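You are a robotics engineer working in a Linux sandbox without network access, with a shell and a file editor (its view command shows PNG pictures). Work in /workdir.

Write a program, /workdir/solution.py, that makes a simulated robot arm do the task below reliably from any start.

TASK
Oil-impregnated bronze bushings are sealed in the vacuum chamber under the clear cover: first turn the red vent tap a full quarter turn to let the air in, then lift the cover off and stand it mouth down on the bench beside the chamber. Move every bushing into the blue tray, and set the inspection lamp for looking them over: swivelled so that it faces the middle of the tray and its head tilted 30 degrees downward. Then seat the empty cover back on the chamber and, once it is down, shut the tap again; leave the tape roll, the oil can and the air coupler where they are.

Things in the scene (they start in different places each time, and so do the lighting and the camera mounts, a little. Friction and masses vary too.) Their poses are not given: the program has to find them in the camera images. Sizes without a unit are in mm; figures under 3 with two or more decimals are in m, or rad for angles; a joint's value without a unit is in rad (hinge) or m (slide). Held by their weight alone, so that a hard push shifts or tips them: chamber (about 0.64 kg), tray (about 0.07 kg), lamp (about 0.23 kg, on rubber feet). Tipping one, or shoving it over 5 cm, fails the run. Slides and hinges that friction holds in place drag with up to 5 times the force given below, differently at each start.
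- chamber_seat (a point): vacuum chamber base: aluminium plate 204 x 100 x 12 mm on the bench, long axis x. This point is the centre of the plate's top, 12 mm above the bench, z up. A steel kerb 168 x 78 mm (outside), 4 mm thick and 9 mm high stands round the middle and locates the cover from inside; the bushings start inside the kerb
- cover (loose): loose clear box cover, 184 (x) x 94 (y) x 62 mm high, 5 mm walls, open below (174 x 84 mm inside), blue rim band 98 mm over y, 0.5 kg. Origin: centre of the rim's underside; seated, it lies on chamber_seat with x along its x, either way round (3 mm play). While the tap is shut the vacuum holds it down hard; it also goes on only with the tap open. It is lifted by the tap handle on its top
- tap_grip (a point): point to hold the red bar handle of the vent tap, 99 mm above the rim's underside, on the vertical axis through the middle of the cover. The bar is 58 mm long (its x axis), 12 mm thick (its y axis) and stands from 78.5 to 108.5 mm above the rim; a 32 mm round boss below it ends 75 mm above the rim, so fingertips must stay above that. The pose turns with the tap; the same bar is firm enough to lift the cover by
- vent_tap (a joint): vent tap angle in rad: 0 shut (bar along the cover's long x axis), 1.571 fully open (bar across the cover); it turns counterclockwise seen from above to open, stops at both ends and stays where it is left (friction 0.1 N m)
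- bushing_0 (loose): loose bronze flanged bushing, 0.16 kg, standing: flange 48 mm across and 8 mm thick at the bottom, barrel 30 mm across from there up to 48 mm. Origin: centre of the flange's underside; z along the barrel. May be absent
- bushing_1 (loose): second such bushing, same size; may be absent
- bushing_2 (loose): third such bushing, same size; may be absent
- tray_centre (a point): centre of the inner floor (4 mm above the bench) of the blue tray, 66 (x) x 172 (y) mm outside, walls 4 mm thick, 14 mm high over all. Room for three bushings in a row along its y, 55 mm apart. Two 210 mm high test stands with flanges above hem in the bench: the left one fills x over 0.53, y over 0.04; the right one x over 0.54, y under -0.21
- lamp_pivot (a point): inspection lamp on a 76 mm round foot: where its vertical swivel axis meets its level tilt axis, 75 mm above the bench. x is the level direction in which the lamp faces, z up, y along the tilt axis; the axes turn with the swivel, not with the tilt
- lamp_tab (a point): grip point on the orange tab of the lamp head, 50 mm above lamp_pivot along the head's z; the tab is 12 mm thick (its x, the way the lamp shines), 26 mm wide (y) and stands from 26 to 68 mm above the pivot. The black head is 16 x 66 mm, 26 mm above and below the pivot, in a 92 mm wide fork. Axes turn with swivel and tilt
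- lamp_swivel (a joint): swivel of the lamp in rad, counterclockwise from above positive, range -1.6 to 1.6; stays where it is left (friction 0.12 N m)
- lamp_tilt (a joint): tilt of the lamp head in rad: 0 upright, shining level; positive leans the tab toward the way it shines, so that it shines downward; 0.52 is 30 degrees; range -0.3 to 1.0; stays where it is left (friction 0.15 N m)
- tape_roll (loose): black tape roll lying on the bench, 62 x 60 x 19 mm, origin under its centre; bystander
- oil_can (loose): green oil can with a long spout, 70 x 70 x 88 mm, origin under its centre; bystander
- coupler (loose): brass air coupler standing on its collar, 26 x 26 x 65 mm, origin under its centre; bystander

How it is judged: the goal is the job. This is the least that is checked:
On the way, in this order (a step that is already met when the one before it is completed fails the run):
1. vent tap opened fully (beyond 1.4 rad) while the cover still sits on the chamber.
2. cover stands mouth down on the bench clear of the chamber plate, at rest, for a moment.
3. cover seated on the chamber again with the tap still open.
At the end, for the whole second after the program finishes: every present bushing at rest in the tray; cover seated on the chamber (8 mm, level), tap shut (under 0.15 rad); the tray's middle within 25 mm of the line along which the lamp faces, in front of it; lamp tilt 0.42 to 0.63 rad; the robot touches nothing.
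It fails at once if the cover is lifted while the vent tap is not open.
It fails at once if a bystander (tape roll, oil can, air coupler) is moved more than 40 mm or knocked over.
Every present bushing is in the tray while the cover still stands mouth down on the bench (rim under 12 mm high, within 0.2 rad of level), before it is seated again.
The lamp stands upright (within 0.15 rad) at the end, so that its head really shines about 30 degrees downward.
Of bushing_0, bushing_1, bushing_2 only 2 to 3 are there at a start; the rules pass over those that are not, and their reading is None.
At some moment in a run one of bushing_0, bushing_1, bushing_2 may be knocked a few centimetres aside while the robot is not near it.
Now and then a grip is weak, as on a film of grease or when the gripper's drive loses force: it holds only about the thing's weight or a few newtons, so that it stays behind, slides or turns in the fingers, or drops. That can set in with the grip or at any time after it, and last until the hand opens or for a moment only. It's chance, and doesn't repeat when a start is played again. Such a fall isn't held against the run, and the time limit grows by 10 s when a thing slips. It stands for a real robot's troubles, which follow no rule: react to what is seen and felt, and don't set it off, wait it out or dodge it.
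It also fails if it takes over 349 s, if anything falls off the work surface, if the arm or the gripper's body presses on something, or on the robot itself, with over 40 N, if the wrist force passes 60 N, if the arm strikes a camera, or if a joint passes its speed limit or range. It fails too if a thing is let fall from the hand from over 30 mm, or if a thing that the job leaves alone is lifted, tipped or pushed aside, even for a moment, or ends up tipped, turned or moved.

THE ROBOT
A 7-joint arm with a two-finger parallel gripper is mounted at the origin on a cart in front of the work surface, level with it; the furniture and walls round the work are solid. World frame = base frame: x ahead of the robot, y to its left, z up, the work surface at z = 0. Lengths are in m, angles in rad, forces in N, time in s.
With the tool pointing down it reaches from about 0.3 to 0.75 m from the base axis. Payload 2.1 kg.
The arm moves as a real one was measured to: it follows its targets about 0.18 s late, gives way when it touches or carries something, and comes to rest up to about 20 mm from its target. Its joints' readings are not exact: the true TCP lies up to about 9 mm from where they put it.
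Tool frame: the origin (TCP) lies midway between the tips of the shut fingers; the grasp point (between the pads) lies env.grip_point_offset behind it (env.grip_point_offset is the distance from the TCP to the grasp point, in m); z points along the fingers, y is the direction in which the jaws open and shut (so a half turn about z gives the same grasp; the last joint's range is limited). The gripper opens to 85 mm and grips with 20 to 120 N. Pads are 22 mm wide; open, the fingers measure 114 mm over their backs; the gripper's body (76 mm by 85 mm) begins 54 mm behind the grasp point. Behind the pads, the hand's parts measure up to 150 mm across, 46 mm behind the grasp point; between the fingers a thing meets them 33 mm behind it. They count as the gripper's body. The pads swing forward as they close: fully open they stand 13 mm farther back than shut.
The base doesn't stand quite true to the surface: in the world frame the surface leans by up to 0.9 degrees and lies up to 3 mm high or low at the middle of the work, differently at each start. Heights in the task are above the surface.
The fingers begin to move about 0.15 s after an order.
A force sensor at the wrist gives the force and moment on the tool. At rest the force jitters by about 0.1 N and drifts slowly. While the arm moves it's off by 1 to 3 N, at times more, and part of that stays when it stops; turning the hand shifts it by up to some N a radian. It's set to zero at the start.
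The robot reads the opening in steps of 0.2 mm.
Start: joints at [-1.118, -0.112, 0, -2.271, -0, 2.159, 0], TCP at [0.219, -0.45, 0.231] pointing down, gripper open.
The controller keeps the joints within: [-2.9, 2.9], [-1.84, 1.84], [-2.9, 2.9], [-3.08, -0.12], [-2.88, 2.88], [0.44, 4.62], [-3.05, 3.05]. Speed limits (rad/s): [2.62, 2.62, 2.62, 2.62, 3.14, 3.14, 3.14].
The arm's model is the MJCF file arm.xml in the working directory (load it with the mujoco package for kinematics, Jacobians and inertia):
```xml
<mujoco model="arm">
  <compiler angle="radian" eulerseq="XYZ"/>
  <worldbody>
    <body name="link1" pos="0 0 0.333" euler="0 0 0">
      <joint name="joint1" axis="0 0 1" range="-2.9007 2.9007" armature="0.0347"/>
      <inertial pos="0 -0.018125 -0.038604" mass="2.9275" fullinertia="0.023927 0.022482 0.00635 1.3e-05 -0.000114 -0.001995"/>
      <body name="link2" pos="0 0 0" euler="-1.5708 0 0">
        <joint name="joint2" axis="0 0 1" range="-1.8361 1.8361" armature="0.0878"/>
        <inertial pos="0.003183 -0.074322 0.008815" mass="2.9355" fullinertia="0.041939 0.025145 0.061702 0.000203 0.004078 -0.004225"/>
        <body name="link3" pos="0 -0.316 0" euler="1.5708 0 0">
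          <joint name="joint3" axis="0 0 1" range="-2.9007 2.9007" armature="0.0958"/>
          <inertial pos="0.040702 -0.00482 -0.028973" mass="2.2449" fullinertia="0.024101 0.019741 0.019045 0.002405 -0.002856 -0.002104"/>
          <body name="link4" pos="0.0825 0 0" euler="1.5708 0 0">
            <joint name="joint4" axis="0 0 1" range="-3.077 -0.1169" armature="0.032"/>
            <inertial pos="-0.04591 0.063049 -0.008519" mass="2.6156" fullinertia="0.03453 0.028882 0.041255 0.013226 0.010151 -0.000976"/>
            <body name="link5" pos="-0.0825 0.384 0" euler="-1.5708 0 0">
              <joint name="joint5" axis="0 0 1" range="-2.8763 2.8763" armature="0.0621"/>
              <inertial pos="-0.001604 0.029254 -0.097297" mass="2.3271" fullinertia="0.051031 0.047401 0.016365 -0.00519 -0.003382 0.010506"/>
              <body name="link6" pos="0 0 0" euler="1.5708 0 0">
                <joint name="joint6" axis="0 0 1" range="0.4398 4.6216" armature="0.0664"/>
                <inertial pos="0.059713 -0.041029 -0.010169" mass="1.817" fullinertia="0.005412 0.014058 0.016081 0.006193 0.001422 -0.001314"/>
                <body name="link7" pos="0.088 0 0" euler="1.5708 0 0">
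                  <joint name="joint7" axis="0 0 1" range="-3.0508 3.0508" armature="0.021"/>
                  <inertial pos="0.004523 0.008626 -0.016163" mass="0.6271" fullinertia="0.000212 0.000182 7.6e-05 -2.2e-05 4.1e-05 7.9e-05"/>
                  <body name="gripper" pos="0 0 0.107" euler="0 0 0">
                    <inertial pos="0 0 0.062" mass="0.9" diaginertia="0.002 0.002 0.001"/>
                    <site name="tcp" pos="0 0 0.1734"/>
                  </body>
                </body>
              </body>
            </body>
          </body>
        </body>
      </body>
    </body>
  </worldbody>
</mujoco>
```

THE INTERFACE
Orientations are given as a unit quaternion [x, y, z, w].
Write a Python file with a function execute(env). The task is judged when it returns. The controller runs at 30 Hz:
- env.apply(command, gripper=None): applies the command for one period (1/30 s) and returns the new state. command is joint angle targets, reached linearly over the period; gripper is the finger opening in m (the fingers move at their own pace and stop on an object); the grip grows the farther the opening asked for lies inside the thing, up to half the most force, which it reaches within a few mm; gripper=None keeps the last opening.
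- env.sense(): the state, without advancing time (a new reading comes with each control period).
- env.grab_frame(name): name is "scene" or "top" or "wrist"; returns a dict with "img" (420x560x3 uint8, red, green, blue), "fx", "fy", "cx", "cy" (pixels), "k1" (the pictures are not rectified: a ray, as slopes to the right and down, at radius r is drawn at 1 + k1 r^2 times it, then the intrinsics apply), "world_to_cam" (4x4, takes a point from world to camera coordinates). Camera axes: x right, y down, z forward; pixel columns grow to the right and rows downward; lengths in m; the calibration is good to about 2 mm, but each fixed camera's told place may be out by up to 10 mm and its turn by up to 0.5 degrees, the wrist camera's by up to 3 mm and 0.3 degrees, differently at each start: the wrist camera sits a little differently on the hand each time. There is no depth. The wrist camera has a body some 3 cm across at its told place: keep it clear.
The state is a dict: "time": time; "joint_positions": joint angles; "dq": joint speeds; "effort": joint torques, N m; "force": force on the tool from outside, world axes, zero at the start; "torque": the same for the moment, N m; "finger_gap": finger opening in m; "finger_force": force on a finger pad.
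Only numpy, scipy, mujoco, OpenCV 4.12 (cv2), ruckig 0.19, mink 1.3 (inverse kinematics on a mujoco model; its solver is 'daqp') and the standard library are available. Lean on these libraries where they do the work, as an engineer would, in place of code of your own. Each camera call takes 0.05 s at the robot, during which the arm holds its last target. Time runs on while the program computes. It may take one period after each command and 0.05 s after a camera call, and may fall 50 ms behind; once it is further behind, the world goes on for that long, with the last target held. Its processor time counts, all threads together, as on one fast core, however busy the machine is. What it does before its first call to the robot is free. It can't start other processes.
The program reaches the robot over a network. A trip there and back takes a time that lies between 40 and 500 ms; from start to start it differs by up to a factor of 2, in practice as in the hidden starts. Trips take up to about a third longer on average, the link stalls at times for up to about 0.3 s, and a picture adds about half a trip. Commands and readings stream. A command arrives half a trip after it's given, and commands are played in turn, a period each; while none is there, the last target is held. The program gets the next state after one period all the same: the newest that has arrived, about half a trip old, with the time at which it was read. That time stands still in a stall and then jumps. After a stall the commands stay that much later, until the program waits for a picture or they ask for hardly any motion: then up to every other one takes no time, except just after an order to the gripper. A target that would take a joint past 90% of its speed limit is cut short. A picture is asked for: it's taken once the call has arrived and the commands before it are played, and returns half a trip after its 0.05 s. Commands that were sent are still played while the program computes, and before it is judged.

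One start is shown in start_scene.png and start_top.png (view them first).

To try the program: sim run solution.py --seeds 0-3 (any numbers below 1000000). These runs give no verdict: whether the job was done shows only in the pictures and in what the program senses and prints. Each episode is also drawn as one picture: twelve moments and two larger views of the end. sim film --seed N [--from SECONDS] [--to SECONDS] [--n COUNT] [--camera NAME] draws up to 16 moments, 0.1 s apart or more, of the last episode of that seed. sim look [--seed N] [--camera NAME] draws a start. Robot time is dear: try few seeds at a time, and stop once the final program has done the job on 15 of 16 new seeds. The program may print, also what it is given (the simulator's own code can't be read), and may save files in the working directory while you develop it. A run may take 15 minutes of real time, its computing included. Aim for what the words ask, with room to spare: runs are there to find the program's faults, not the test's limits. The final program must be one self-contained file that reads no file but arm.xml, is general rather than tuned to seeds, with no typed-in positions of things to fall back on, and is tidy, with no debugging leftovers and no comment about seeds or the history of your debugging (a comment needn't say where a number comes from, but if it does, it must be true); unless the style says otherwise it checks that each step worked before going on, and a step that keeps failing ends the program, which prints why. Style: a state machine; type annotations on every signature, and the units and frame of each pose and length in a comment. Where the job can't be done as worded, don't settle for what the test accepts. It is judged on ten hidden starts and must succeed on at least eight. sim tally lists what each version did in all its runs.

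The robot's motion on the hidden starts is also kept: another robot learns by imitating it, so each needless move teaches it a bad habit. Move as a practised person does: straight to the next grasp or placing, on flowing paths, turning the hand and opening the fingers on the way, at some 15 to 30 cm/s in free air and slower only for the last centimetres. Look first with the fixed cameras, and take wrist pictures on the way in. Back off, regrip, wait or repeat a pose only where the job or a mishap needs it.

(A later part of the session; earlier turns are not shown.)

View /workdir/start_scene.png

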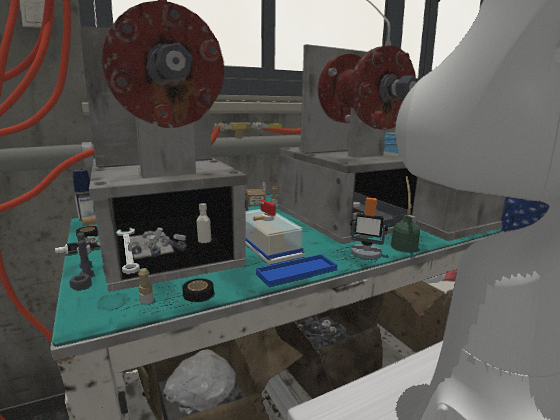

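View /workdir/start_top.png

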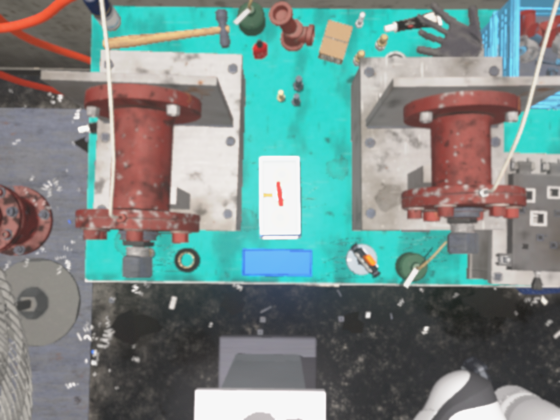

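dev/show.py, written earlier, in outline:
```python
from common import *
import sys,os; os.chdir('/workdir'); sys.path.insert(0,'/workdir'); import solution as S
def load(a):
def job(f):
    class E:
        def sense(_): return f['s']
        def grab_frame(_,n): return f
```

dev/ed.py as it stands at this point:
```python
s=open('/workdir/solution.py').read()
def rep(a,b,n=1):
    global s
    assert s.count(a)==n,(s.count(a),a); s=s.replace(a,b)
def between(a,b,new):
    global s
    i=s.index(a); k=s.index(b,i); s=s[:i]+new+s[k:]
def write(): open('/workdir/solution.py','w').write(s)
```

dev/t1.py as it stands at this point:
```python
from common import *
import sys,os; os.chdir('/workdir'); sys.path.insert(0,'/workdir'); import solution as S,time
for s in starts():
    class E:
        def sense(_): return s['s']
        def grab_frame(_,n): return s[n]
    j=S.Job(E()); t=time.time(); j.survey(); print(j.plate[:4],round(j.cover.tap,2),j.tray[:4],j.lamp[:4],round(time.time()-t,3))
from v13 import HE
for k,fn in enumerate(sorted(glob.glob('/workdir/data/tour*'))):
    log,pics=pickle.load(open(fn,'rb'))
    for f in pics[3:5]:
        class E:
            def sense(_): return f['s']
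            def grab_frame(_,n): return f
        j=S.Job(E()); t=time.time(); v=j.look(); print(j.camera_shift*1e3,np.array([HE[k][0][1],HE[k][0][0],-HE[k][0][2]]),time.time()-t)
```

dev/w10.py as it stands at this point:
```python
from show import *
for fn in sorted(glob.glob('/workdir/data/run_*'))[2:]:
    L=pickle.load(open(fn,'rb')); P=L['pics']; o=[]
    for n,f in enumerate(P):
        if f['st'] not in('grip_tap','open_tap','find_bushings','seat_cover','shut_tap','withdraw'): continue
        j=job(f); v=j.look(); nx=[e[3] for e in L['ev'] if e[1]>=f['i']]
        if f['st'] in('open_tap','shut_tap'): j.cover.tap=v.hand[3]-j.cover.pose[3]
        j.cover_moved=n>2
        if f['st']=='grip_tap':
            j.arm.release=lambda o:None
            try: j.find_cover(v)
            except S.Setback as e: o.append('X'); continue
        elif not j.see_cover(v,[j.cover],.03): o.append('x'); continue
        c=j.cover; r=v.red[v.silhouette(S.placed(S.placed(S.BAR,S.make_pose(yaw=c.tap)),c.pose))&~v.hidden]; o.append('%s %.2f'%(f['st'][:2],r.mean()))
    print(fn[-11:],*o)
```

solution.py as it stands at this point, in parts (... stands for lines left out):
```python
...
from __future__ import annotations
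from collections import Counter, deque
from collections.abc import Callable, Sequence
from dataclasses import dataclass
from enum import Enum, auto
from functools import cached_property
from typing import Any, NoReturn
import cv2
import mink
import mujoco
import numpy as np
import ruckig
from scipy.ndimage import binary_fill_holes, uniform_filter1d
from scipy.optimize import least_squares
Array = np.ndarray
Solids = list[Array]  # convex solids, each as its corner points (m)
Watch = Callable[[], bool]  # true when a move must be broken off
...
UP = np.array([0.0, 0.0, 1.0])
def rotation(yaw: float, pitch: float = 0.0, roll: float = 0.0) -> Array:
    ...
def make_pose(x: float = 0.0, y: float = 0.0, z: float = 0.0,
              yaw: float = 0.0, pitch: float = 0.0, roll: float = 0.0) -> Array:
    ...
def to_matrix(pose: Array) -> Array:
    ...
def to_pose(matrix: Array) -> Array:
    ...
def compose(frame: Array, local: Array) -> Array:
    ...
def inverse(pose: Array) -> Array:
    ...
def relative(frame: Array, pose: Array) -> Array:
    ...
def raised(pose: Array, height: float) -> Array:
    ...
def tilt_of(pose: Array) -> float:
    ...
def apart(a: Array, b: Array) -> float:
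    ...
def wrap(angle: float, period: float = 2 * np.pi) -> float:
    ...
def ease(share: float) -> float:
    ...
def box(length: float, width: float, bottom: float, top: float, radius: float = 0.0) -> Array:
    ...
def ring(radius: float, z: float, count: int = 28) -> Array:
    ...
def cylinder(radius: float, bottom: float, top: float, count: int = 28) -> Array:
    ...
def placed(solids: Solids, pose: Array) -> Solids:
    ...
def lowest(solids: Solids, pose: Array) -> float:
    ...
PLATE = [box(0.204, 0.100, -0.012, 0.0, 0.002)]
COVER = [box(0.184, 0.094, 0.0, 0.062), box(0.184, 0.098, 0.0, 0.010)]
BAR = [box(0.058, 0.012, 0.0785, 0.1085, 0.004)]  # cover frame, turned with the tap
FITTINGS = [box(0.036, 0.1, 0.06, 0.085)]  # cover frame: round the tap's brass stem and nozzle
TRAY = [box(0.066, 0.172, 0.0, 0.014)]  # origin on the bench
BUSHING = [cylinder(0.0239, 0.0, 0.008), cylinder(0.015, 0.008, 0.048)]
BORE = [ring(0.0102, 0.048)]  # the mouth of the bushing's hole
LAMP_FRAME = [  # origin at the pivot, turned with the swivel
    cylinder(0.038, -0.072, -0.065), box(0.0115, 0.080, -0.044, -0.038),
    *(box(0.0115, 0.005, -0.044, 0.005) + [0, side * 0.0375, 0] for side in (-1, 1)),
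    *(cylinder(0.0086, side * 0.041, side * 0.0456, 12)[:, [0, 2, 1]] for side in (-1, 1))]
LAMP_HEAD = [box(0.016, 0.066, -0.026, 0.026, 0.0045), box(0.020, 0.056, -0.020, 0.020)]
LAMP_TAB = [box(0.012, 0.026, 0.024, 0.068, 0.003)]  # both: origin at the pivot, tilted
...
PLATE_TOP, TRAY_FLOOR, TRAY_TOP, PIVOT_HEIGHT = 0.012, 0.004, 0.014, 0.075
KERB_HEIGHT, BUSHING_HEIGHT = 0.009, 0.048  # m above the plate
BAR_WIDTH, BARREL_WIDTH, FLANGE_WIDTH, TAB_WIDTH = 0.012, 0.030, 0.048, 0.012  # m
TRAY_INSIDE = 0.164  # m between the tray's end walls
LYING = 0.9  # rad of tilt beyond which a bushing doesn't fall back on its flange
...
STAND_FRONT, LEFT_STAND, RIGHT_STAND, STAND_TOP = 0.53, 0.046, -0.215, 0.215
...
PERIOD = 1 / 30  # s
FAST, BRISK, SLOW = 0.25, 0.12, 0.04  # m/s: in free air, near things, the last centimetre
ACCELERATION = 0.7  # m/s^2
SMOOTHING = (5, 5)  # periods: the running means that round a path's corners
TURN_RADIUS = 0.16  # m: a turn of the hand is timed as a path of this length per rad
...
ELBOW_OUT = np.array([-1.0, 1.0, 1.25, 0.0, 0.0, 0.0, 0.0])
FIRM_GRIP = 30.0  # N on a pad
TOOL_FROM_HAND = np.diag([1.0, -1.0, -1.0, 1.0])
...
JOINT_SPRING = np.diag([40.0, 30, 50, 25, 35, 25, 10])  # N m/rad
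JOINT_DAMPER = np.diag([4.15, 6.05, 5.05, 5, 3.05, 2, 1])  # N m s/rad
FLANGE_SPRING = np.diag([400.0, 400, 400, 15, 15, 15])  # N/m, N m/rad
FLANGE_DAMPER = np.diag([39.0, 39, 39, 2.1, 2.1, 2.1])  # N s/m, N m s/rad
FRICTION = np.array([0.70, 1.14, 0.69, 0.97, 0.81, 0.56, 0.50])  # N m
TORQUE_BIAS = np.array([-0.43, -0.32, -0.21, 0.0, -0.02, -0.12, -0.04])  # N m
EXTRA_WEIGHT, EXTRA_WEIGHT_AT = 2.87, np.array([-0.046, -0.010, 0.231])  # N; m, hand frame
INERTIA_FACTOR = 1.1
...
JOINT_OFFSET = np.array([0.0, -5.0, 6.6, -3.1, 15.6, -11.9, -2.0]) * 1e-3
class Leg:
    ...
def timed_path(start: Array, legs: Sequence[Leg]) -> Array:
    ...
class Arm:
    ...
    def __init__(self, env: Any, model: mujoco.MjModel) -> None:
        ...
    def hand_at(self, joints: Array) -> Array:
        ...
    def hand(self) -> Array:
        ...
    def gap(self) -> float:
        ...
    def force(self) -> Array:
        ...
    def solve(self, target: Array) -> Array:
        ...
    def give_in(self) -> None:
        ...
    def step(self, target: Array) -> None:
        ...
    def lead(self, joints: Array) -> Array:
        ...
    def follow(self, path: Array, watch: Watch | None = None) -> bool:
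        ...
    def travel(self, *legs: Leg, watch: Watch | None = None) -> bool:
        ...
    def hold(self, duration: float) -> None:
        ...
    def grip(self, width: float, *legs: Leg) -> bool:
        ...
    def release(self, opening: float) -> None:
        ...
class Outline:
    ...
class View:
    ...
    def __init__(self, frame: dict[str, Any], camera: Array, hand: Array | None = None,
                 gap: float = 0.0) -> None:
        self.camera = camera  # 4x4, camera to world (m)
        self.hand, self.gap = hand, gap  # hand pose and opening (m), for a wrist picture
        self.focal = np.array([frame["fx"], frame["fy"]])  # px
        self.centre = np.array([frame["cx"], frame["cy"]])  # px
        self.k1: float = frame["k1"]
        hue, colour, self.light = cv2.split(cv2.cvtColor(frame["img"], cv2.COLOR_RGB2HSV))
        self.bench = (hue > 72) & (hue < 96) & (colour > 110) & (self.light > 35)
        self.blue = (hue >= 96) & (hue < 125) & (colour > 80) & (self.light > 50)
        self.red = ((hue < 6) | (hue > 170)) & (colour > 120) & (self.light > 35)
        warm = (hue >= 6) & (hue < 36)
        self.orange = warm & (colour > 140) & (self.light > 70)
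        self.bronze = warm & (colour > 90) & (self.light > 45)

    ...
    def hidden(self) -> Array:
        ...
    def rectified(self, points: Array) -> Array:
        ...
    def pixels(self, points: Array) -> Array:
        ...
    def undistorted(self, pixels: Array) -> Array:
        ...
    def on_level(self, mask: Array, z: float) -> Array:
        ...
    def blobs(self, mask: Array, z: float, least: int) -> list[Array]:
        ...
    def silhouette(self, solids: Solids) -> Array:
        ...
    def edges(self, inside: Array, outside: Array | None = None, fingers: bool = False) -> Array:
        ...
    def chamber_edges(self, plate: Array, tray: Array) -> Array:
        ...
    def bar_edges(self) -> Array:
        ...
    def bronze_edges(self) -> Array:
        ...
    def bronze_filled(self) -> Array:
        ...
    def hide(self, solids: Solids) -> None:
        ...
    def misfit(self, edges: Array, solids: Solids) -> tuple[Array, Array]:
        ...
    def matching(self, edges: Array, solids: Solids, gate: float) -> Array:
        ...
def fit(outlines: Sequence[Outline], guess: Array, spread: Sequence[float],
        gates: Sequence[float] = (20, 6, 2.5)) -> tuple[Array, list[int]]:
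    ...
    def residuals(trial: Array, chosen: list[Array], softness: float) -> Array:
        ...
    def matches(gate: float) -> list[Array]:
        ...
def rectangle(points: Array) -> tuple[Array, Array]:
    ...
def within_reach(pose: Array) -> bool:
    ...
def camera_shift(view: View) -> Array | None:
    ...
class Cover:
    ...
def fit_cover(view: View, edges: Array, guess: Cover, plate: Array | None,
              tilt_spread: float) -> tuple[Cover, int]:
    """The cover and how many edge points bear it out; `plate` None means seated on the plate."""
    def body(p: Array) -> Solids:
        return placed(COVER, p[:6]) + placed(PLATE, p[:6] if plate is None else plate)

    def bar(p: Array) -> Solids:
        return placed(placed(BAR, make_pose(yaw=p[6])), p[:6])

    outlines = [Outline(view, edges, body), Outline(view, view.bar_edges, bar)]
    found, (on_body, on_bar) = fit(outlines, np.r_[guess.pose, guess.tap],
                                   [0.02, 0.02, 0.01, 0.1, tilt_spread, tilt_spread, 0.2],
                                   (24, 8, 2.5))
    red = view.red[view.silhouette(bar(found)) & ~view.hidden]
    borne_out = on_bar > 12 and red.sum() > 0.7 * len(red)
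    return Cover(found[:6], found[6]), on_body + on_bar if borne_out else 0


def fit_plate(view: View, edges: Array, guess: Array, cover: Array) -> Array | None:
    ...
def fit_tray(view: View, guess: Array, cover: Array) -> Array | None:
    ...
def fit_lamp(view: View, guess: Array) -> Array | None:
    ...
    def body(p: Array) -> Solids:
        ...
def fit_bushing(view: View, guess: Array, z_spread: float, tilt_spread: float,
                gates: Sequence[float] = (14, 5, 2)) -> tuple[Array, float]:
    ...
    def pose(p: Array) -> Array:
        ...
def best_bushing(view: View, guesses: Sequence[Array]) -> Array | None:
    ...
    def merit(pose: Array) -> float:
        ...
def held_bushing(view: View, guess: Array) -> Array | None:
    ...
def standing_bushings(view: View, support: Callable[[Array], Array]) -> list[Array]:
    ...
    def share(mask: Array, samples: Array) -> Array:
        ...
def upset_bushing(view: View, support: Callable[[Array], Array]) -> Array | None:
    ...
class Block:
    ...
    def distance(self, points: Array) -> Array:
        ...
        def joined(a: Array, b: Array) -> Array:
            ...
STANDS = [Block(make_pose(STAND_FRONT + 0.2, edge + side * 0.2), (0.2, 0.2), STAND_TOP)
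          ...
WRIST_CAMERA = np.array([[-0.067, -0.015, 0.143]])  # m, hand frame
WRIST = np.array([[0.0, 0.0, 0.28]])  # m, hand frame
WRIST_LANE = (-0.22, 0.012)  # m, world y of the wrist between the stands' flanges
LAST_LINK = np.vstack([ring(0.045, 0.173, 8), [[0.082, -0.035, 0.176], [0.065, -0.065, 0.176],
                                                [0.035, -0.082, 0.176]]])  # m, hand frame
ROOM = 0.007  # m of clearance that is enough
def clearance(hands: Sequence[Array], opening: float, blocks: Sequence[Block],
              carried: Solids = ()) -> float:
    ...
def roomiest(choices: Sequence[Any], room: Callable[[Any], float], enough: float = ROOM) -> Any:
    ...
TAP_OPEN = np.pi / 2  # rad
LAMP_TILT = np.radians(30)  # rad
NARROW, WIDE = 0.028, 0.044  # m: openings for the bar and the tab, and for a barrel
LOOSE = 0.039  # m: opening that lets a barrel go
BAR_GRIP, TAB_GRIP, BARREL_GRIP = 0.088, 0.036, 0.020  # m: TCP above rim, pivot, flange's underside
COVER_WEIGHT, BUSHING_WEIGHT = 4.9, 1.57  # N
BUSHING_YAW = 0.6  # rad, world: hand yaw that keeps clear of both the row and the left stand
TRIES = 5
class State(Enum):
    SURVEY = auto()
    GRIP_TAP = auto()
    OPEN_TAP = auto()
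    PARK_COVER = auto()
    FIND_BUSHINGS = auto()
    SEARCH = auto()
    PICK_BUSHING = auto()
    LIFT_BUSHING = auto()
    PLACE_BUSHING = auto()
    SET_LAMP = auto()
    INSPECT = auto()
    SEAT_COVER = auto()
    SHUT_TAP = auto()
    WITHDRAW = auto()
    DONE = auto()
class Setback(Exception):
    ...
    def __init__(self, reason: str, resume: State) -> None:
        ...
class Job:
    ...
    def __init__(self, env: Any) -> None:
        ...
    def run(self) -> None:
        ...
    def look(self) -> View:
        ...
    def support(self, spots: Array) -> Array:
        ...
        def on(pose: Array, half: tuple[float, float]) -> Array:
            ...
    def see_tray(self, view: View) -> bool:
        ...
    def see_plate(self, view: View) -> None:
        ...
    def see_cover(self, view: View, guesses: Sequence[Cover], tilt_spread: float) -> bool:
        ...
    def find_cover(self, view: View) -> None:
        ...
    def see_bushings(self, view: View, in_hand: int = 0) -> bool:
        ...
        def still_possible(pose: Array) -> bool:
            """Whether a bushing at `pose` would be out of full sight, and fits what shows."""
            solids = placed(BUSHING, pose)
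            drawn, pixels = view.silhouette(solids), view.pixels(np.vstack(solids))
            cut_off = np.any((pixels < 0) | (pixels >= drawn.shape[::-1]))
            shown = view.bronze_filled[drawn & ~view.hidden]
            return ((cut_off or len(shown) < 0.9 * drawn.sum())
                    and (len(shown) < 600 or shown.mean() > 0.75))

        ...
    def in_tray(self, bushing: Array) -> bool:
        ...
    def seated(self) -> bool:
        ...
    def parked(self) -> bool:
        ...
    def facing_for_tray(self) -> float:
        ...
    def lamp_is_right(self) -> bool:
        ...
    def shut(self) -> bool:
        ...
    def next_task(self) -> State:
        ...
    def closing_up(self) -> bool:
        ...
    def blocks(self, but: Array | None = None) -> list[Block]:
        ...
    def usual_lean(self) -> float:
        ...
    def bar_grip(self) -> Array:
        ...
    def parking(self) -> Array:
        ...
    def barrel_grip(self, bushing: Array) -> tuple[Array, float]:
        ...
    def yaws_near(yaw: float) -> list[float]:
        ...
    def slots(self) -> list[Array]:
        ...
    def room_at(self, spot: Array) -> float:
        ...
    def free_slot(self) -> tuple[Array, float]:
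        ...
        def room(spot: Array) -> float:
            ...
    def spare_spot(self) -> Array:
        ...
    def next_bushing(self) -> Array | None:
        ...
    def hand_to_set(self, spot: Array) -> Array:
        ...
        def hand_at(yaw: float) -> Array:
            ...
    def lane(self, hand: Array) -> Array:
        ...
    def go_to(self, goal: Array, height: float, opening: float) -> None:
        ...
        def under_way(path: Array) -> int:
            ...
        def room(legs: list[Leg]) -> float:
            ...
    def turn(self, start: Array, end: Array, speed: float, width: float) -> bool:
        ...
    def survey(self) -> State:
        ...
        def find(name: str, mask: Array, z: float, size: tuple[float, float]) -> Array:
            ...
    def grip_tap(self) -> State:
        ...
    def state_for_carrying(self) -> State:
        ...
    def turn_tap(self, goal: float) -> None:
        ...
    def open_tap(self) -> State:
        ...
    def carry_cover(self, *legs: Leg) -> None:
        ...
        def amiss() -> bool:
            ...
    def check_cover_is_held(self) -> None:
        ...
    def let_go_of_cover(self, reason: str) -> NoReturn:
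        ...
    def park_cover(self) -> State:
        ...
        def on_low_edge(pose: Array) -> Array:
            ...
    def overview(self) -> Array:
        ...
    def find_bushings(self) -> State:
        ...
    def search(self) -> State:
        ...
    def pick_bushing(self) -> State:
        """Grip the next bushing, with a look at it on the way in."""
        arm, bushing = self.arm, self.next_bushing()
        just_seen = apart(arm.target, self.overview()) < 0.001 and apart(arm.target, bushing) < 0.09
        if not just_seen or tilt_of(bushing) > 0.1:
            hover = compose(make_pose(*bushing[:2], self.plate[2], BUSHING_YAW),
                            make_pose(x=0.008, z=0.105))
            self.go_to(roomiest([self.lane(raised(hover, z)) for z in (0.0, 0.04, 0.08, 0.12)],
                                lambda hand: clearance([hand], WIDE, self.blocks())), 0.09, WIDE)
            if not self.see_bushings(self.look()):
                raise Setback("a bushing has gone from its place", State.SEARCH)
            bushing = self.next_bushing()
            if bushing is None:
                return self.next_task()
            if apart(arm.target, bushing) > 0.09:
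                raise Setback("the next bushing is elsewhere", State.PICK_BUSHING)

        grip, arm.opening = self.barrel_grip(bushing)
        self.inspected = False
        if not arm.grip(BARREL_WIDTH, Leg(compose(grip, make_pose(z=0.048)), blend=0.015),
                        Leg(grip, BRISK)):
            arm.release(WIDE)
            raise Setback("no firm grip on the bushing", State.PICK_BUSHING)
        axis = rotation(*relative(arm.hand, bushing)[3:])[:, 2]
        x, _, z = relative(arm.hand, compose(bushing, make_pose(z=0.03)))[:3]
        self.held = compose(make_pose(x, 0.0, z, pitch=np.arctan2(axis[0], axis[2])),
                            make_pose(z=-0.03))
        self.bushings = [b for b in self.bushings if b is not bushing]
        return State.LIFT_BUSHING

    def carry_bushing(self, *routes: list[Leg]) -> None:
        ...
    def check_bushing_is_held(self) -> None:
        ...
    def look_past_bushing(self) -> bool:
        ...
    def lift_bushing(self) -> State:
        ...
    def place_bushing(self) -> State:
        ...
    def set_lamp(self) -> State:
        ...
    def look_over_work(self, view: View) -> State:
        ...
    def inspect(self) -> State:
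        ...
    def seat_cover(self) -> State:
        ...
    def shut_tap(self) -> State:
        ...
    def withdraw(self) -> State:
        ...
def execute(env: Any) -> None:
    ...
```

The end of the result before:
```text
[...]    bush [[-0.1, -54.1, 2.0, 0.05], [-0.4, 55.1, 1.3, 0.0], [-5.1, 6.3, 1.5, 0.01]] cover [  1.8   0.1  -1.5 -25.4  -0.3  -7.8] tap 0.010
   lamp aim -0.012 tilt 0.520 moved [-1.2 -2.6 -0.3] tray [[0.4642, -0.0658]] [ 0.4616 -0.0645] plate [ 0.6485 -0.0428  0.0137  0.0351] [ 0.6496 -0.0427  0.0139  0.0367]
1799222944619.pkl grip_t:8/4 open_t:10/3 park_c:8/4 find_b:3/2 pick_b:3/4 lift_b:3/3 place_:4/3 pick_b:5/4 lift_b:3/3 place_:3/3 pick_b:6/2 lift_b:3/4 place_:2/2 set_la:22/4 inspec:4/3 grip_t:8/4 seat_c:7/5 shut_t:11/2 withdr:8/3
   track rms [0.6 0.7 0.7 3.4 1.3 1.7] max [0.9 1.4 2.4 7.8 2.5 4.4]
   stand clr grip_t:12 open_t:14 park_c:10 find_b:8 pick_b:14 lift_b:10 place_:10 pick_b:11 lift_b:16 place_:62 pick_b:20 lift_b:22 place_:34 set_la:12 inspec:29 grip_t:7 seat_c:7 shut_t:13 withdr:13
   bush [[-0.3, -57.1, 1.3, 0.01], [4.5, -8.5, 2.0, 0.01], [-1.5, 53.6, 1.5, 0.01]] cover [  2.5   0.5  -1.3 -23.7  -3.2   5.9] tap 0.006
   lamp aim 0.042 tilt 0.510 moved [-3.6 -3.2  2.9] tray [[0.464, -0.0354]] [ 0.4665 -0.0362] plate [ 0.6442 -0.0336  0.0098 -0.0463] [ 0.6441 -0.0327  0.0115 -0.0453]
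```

```bash
cd /workdir/dev; python - <<'E'
from show import *
ims=[]
for ts,ns in(('2299838',(1,-1)),('2940604',(3,5,6)),('2944619',(-8,-7,-6,-1))):
    L=load(ts)
    for n in ns:
        f=L['pics'][n]; im=f['img'].copy(); j=job(f); v=j.look()
        if ts=='2299838': im[v.red]=(255,0,255)
        else:
            for b in j.bushings: draw(v,im,S.placed(S.BUSHING,b))
        ims.append(im); print(f['st'],f['know']['lamp'])
save('a',tile(ims,3))
L=load('2927713'); i=[e[1] for e in L['ev'] if e[0]=='lift_bushing'][0]
for l in L['log'][i-14:i+6]: print(l[3]['time'].__round__(2),l[3]['force'].round(1),round(l[3]['finger_gap']*1e3,1),round(l[3]['finger_force']),(job(L['pics'][0]).arm.hand_at(l[3]['joint_positions']+S.JOINT_OFFSET)-l[2])[:3]*1e3)
E
```

View /workdir/pics/a.png

```text
grip_tap [ 0.4786 -0.2332  0.075   2.1174  0.      0.    ]
withdraw [ 0.4695 -0.2453  0.0785  1.5787  0.5221  0.    ]
find_bushings [ 0.4643 -0.2309  0.0763  2.081   0.      0.    ]
pick_bushing [ 0.4643 -0.2309  0.0763  2.081   0.      0.    ]
search [ 0.4643 -0.2309  0.0763  2.081   0.      0.    ]
lift_bushing [ 0.4668 -0.2387  0.073   2.4362  0.      0.    ]
set_lamp [ 0.4668 -0.2387  0.073   2.4362  0.      0.    ]
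inspect [ 0.4686 -0.2424  0.0701  1.5928  0.5236  0.    ]
withdraw [ 0.465  -0.2457  0.0729  1.6059  0.5101  0.    ]
14.61 [ 1.6 -1.2 -0.7] 44.3 0 [-1.2163  0.6105 14.9158]
14.64 [ 1.  -0.7 -0.4] 44.3 0 [-1.2439  0.4281 11.2678]
14.67 [ 0.7 -0.3 -0.8] 44.3 0 [-1.1943  0.3454  8.7141]
14.72 [ 0.3  0.4 -1. ] 44.3 0 [-1.0087  0.2411  4.3608]
14.75 [ 0.1  0.4 -0.6] 44.3 0 [-0.8562  0.2456  2.1681]
14.78 [ 0.8 -0.1 -1.1] 44.3 0 [-0.6922  0.2625  0.6398]
14.82 [ 0.3 -0.4 -0.5] 44.3 0 [-0.5267  0.316  -0.2554]
14.84 [ 0.3 -0.4 -0.2] 44.3 0 [-0.414   0.3552 -0.5593]
14.88 [ 0.1 -0.2 -0.4] 44.3 0 [-0.2596  0.4071 -0.6199]
14.92 [ 0.4 -0.2  0.2] 44.3 0 [ 0.0317  0.4846 -0.4765]
14.95 [0.5 0.1 0.1] 42.9 0 [ 0.2326  0.5435 -0.3772]
14.98 [ 0.5 -0.  -0.1] 38.4 0 [ 0.3558  0.5972 -0.3134]
15.02 [ 0.6 -0.1 -0.1] 33.5 0 [ 0.4058  0.6374 -0.3048]
15.05 [-4.3 -1.3 17. ] 28.8 43 [ 0.5534  0.5666 -0.227 ]
15.06 [ 0.3 -0.7  0.4] 28.5 60 [ 0.6953  0.626  -0.066 ]
15.09 [ 0.8 -0.3 -0.8] 28.5 59 [1.1874 0.6697 0.1818]
15.15 [ 0.3 -0.   0.4] 28.5 59 [ 1.2157  0.5946 -0.294 ]
15.18 [0.4 0.1 0.9] 28.5 59 [ 1.2349  0.5665 -0.7548]
15.22 [ 0.5 -0.1  1.1] 28.5 59 [ 1.2283  0.5839 -1.6134]
15.24 [0.6 0.1 1.4] 28.5 59 [ 1.2294  0.5805 -3.0017]
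```

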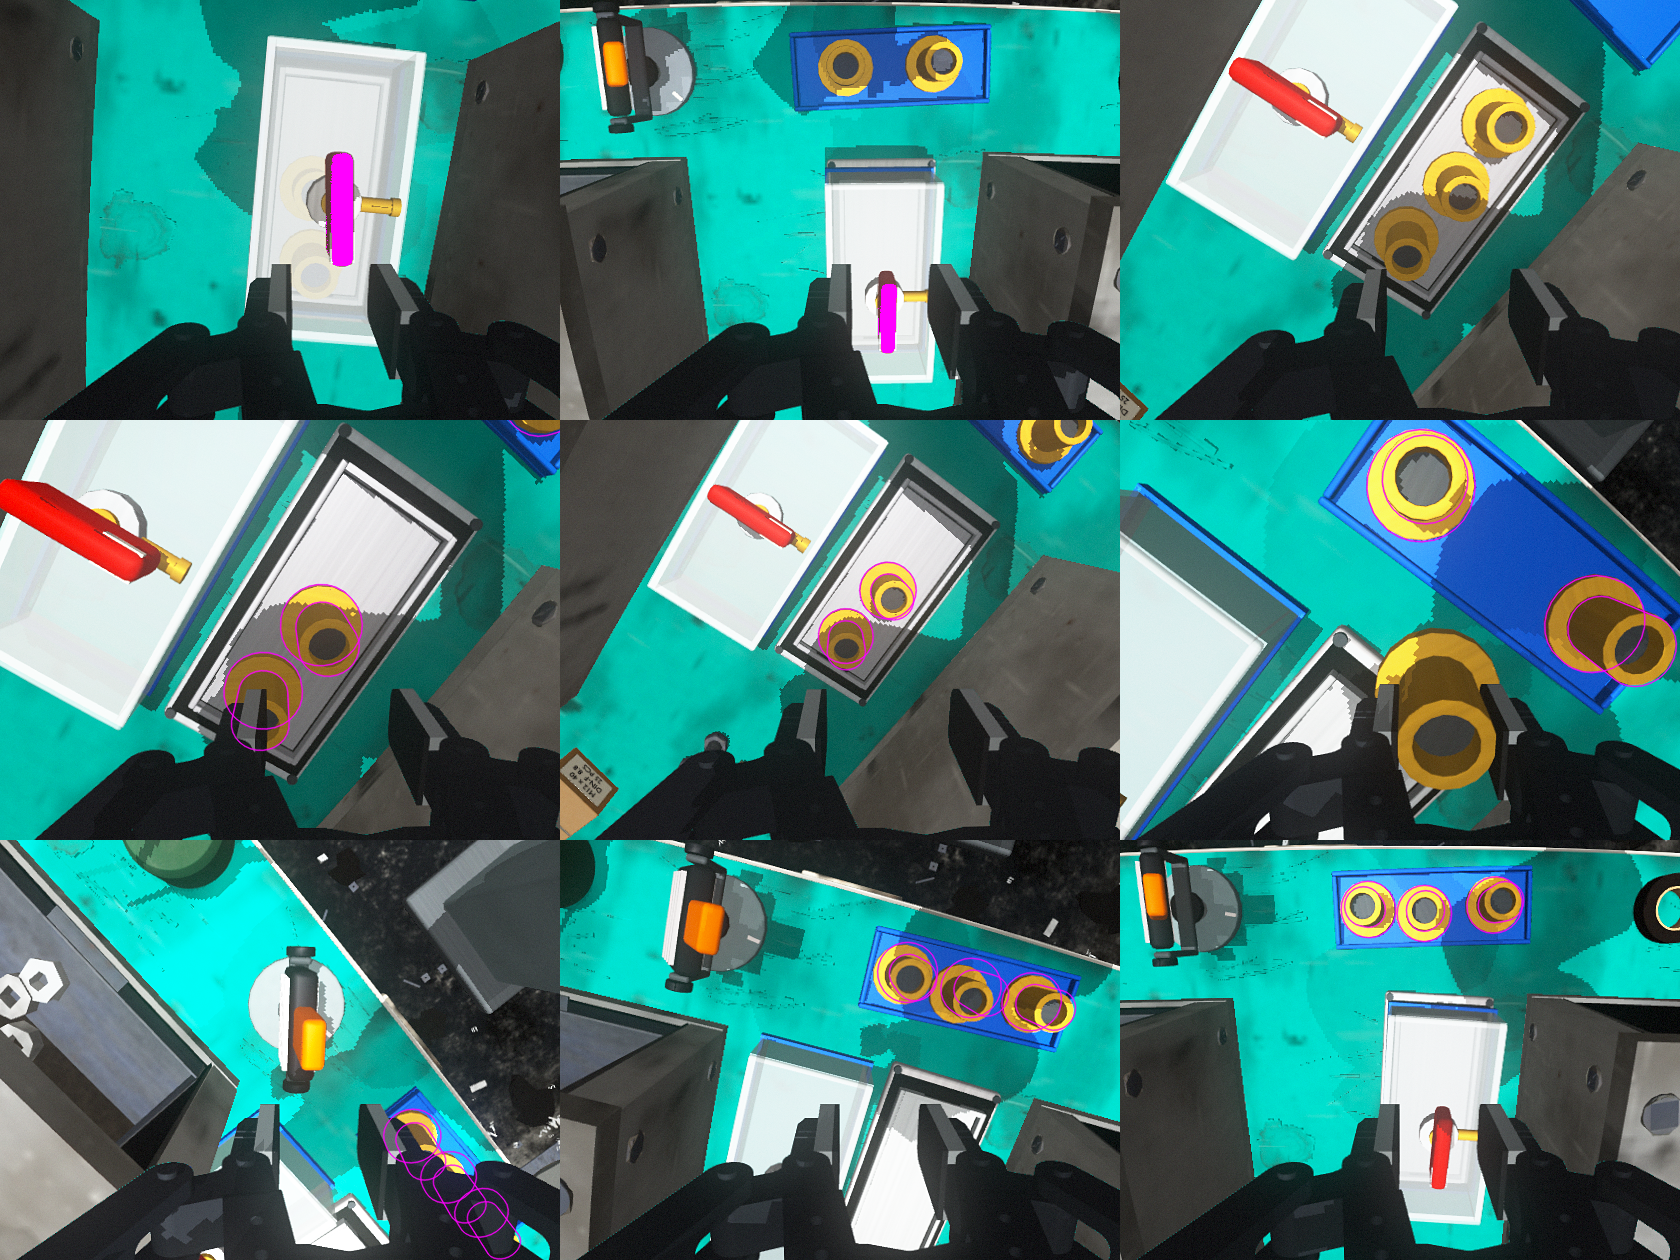

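```bash
cd /workdir/dev; cat > edit13.py <<'E'
from ed import *
rep("(colour > 120) & (self.light > 35)","(colour > 75) & (self.light > 45)")
rep("red.sum() > 0.7 * len(red)","red.sum() > 0.6 * len(red)")
rep('''            shown = view.bronze_filled[drawn & ~view.hidden]
            return ((cut_off or len(shown) < 0.9 * drawn.sum())
                    and (len(shown) < 600 or shown.mean() > 0.75))
''','''            shown = view.bronze[drawn & ~view.hidden & ~view.silhouette(placed(BORE, pose))]
            return ((cut_off or view.hidden[drawn].mean() > 0.1)
                    and (len(shown) < 600 or shown.mean() > 0.7))
''')
between('''            if not self.see_bushings(self.look()):
                raise Setback("a bushing has gone from its place"''','''        grip, arm.opening = self.barrel_grip''','''            self.see_bushings(self.look())
            bushing = self.next_bushing()
            if bushing is None or apart(arm.target, bushing) > 0.09:
                raise Setback("the bushing isn't where it was thought to be", self.next_task())

''')
write()
E
python edit13.py; python w10.py; python - <<'E'
from show import *
import time
for fn in sorted(glob.glob('/workdir/data/run_*'))[-4:]:
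    L=pickle.load(open(fn,'rb')); o=[]
    for f in L['pics']:
        if f['st'] not in('pick_bushing',): continue
        j=job(f); v=j.look(); t=time.process_time(); o.append((j.see_bushings(v),round(time.process_time()-t,2)))
    print(o)
E
python t1.py 2>&1 | head -20; python show.py 2944619 >/dev/null
```

View /workdir/pics/p.png

```text
0999062.pkl gr 0.91 op 0.98 fi 0.91 gr 0.91 se 0.98 se 0.98 sh 0.97 wi 0.92
1011711.pkl gr 0.92 op 0.97 fi 0.92 gr 0.91 se 0.98 se 0.99 sh 0.97 wi 0.94
1157891.pkl gr 0.93 op 0.97 fi 0.92 gr 0.93 se 0.99 se 0.98 sh 0.97 wi 0.93
1233769.pkl gr 0.93 op 0.96 fi 0.91 gr 0.91 se 0.97 se 0.95 sh 0.96 wi 0.93
1234181.pkl gr 0.93 op 0.97 fi 0.92 gr 0.92 se 0.99 se 0.99 sh 0.97 wi 0.95
1243027.pkl gr 0.92 op 0.95 fi 0.90 gr 0.90 se 0.94 se 0.95 sh 0.95 wi 0.93
1299147.pkl gr 0.91 op 0.97 fi 0.92 gr 0.89 se 0.97 se 0.97 sh 0.98 wi 0.92
1307957.pkl gr 0.93 op 0.98 fi 0.92 gr 0.90 se 0.98 se 0.98 sh 0.97 wi 0.93
1910198.pkl gr 0.91 op 0.98 fi 0.92 gr 0.92 se 0.99 se 0.98 sh 0.96 wi 0.89
1995618.pkl gr 0.89 op 0.98 gr 0.92 fi 0.90 gr 0.89 fi 0.92 gr 0.90 fi 0.92 gr 0.88 fi 0.91 gr 0.90 fi 0.91
2299838.pkl gr 0.89 op 0.98 gr 0.89 fi 0.92 gr 0.90 x gr 0.91 se 0.97 se 0.98 se 0.97 se 0.98 sh 0.96 wi 0.88
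2494162.pkl gr 0.94 op 0.98 gr 0.92
2523709.pkl gr 0.91 op 0.98 gr 0.89 gr 0.92 se 0.98 se 0.98 sh 0.97 wi 0.87
2687288.pkl gr 0.92 op 0.96 X X X X X
2757403.pkl gr 0.94 op 0.98 gr 0.92 fi 0.90 gr 0.95 se 0.98 se 0.98 sh 0.98 wi 0.90
2927713.pkl gr 0.92 op 0.97 fi 0.92 gr 0.92 se 0.98 se 0.98 sh 0.96 wi 0.88
2940604.pkl gr 0.92 op 0.97 fi 0.92 gr 0.89 se 0.98 se 0.99 sh 0.97 wi 0.84
2944619.pkl gr 0.92 op 0.97 fi 0.92 gr 0.91 se 0.97 se 0.97 sh 0.97 wi 0.85
[(True, 0.03), (True, 0.05), (True, 0.03)]
[(True, 0.05), (True, 0.03)]
[(True, 0.06), (True, 0.05)]
[(True, 0.08), (True, 0.05)]
[ 0.6283 -0.0181  0.012   0.0448] 0.04 [ 0.4563 -0.0219  0.      0.0261] [ 0.4641 -0.2397  0.075   2.7369] 0.122
[ 0.6459 -0.0467  0.012  -0.0581] -0.0 [ 0.4694 -0.0521  0.     -0.0213] [ 0.4761 -0.2272  0.075   2.5727] 0.125
[ 0.6323 -0.0443  0.012  -0.0456] 0.07 [ 0.4737 -0.0442  0.      0.049 ] [ 0.4726 -0.2323  0.075   2.054 ] 0.122
[ 0.6166 -0.0542  0.012   0.0073] 0.13 [ 0.4611 -0.0799  0.      0.0085] [ 0.468  -0.2447  0.075   2.4436] 0.108
[ 0.6452 -0.035   0.012  -0.024 ] 0.07 [ 0.4654 -0.0839  0.      0.036 ] [ 0.4659 -0.2315  0.075   2.2969] 0.086
[ 0.6447 -0.0366  0.012  -0.0505] 0.13 [ 0.4568 -0.0765  0.     -0.0062] [ 0.4583 -0.2202  0.075   2.2664] 0.083
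[ 0.638  -0.0464  0.012  -0.0113] 0.04 [ 0.4615 -0.0656  0.      0.022 ] [ 0.4642 -0.2367  0.075   2.4366] 0.107
[ 0.6413 -0.0335  0.012  -0.0275] 0.02 [ 0.4675 -0.0866  0.      0.0123] [ 0.4697 -0.2317  0.075   2.4263] 0.097
[ 0.6281 -0.035   0.012   0.02  ] 0.03 [ 0.4614 -0.0923  0.     -0.03  ] [ 0.4678 -0.2451  0.075   2.3102] 0.079
[ 0.6609 -0.0399  0.012   0.026 ] 0.12 [ 0.4771 -0.03    0.      0.0448] [ 0.4786 -0.2332  0.075   2.1174] 0.095
[ 0.6068 -0.0404  0.012  -0.0471] 0.06 [ 0.4515 -0.0638  0.      0.011 ] [ 0.4544 -0.2335  0.075   2.1984] 0.118
[ 0.6528 -0.0423  0.012  -0.031 ] 0.13 [ 0.4619 -0.0301  0.     -0.0305] [ 0.4668 -0.237   0.075   2.338 ] 0.096
[ 0.6579 -0.028   0.012  -0.021 ] 0.13 [ 0.4751 -0.0535  0.      0.0555] [ 0.4704 -0.2326  0.075   2.0281] 0.082
[ 0.6244 -0.0227  0.012  -0.0372] 0.16 [ 0.4668 -0.032   0.      0.0469] [ 0.4646 -0.2195  0.075   2.4373] 0.086
[ 0.6453 -0.031   0.012   0.0428] 0.13 [ 0.4621 -0.0562  0.     -0.0562] [ 0.4599 -0.2186  0.075   2.081 ] 0.083
[ 0.6418 -0.0298  0.012  -0.059 ] 0.16 [ 0.462  -0.0305  0.      0.0403] [ 0.4634 -0.2348  0.075   2.4362] 0.083
Traceback (most recent call last):
  File "/workdir/dev/t1.py", line 15, in <module>
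    j=S.Job(E()); t=time.time(); v=j.look(); print(j.camera_shift*1e3,np.array([HE[k][0][1],HE[k][0][0],-HE[k][0][2]]),time.time()-t)
                                   ~~~~~~^^
```

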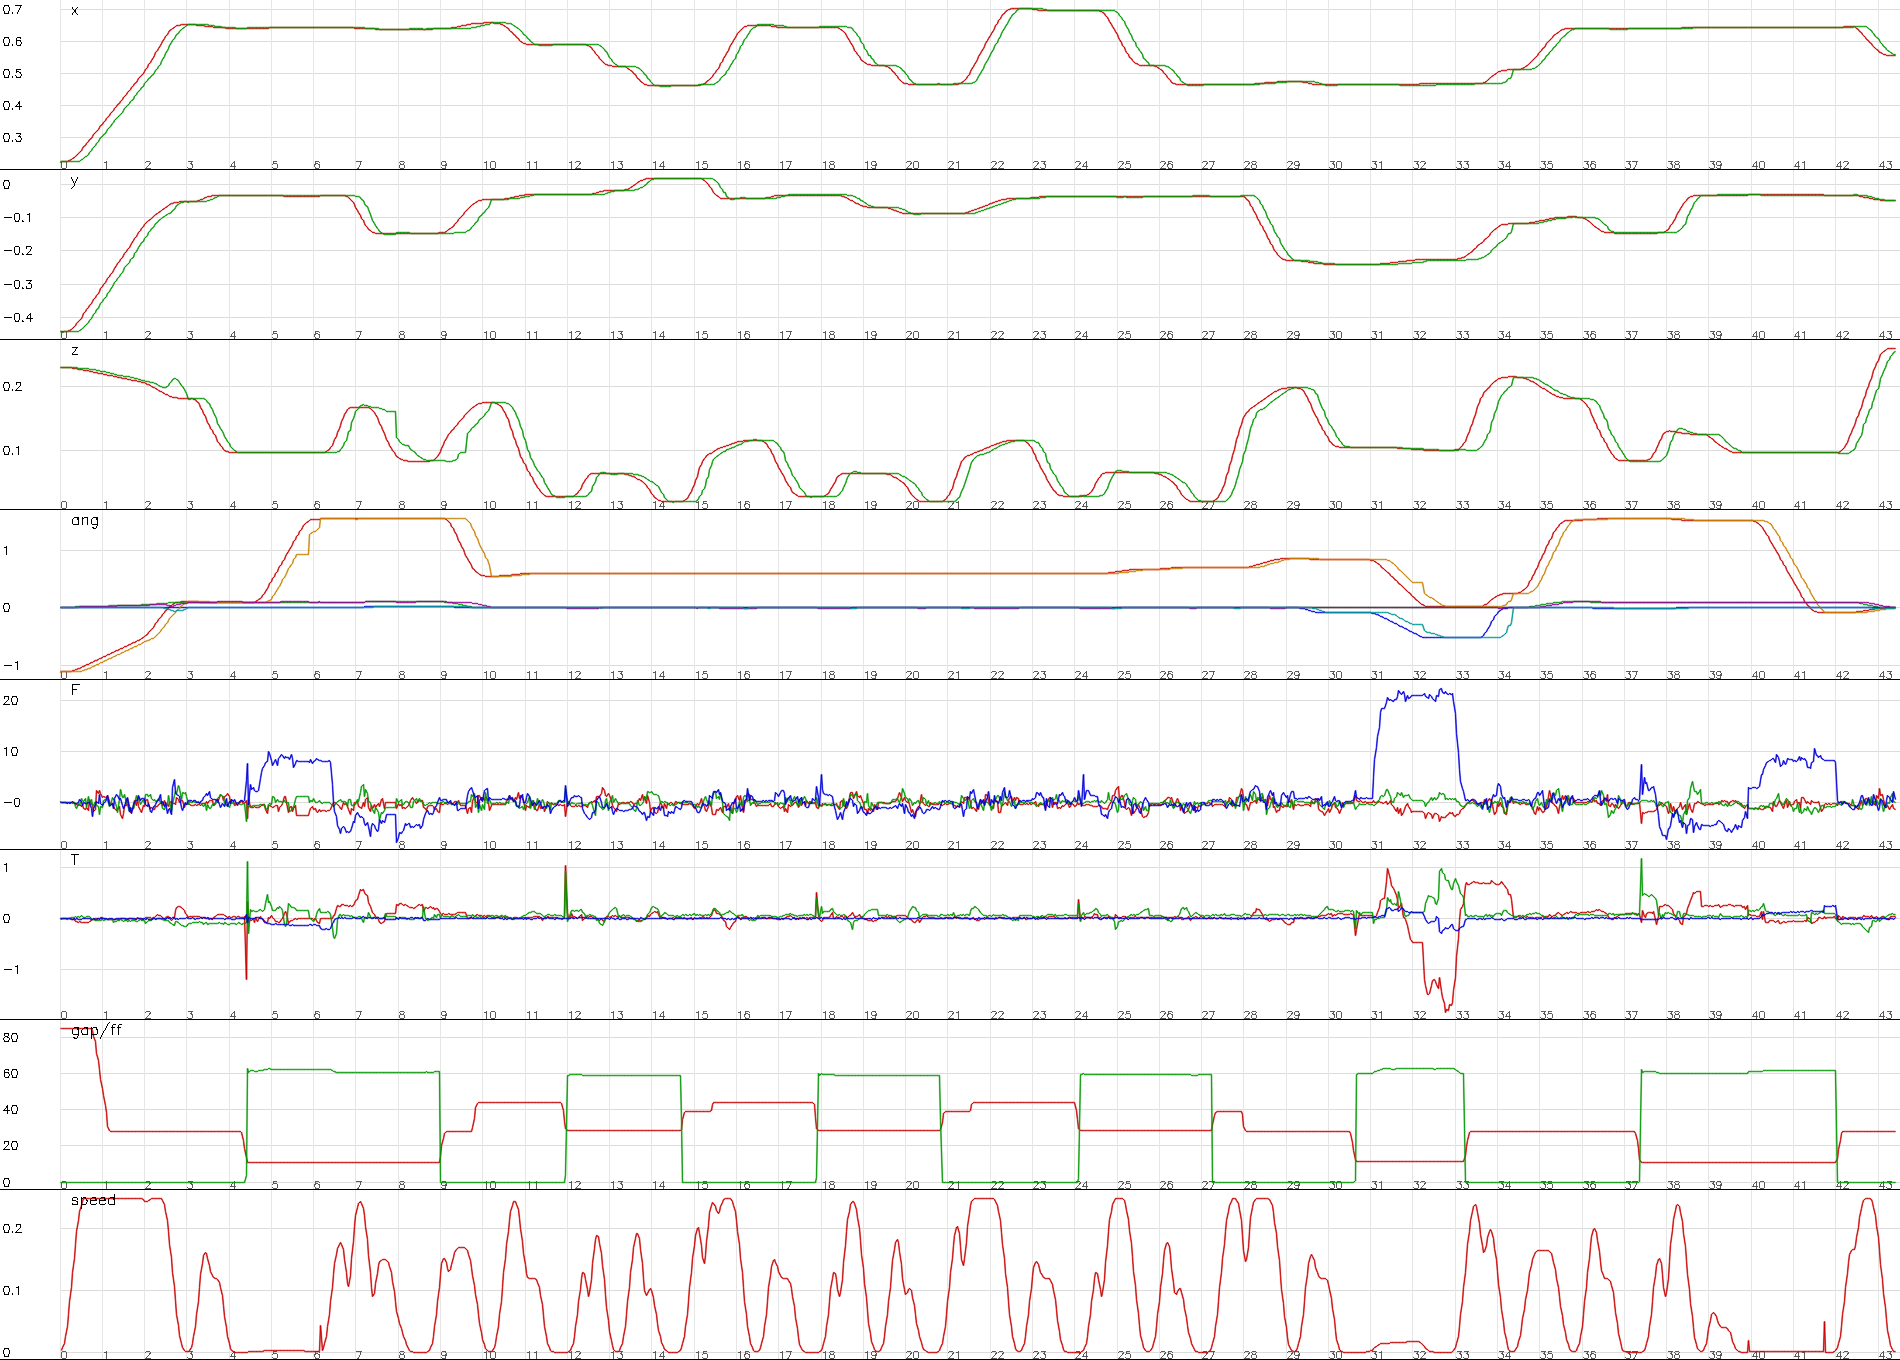

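```bash
cd /workdir/dev; python - <<'E'
from show import *
L=load('2687288'); log=L['log'][:125]; A=job(L['pics'][0]).arm; i=np.arange(len(log))/30
q=np.array([l[1] for l in log]); u=np.array([l[0] for l in log]); m=np.array([l[3]['joint_positions'] for l in log]); tg=np.array([l[2] for l in log])
hp=np.array([A.hand_at(x) for x in q]); h=np.array([A.hand_at(x+S.JOINT_OFFSET) for x in m])
plot('p',[('plan',[(i,q)]),('dq',[(i[1:],np.diff(q,axis=0)*30)]),('lead',[(i,u-q)]),('ik err',[(i,(hp-tg)[:,:3]*1e3)]),('y',[(i,tg[:,1]),(i-.27,h[:,1])]),('z',[(i,tg[:,2]),(i-.27,h[:,2])]),('ang',[(i,tg[:,4:]),(i-.27,h[:,4:])]),('clr',[(i,[min(.06,S.clearance([x],.028,S.STANDS)) for x in tg]),(i-.27,[min(.06,S.clearance([x],.028,S.STANDS)) for x in h])])],H=150,W=1500)
E
```

View /workdir/pics/p.png

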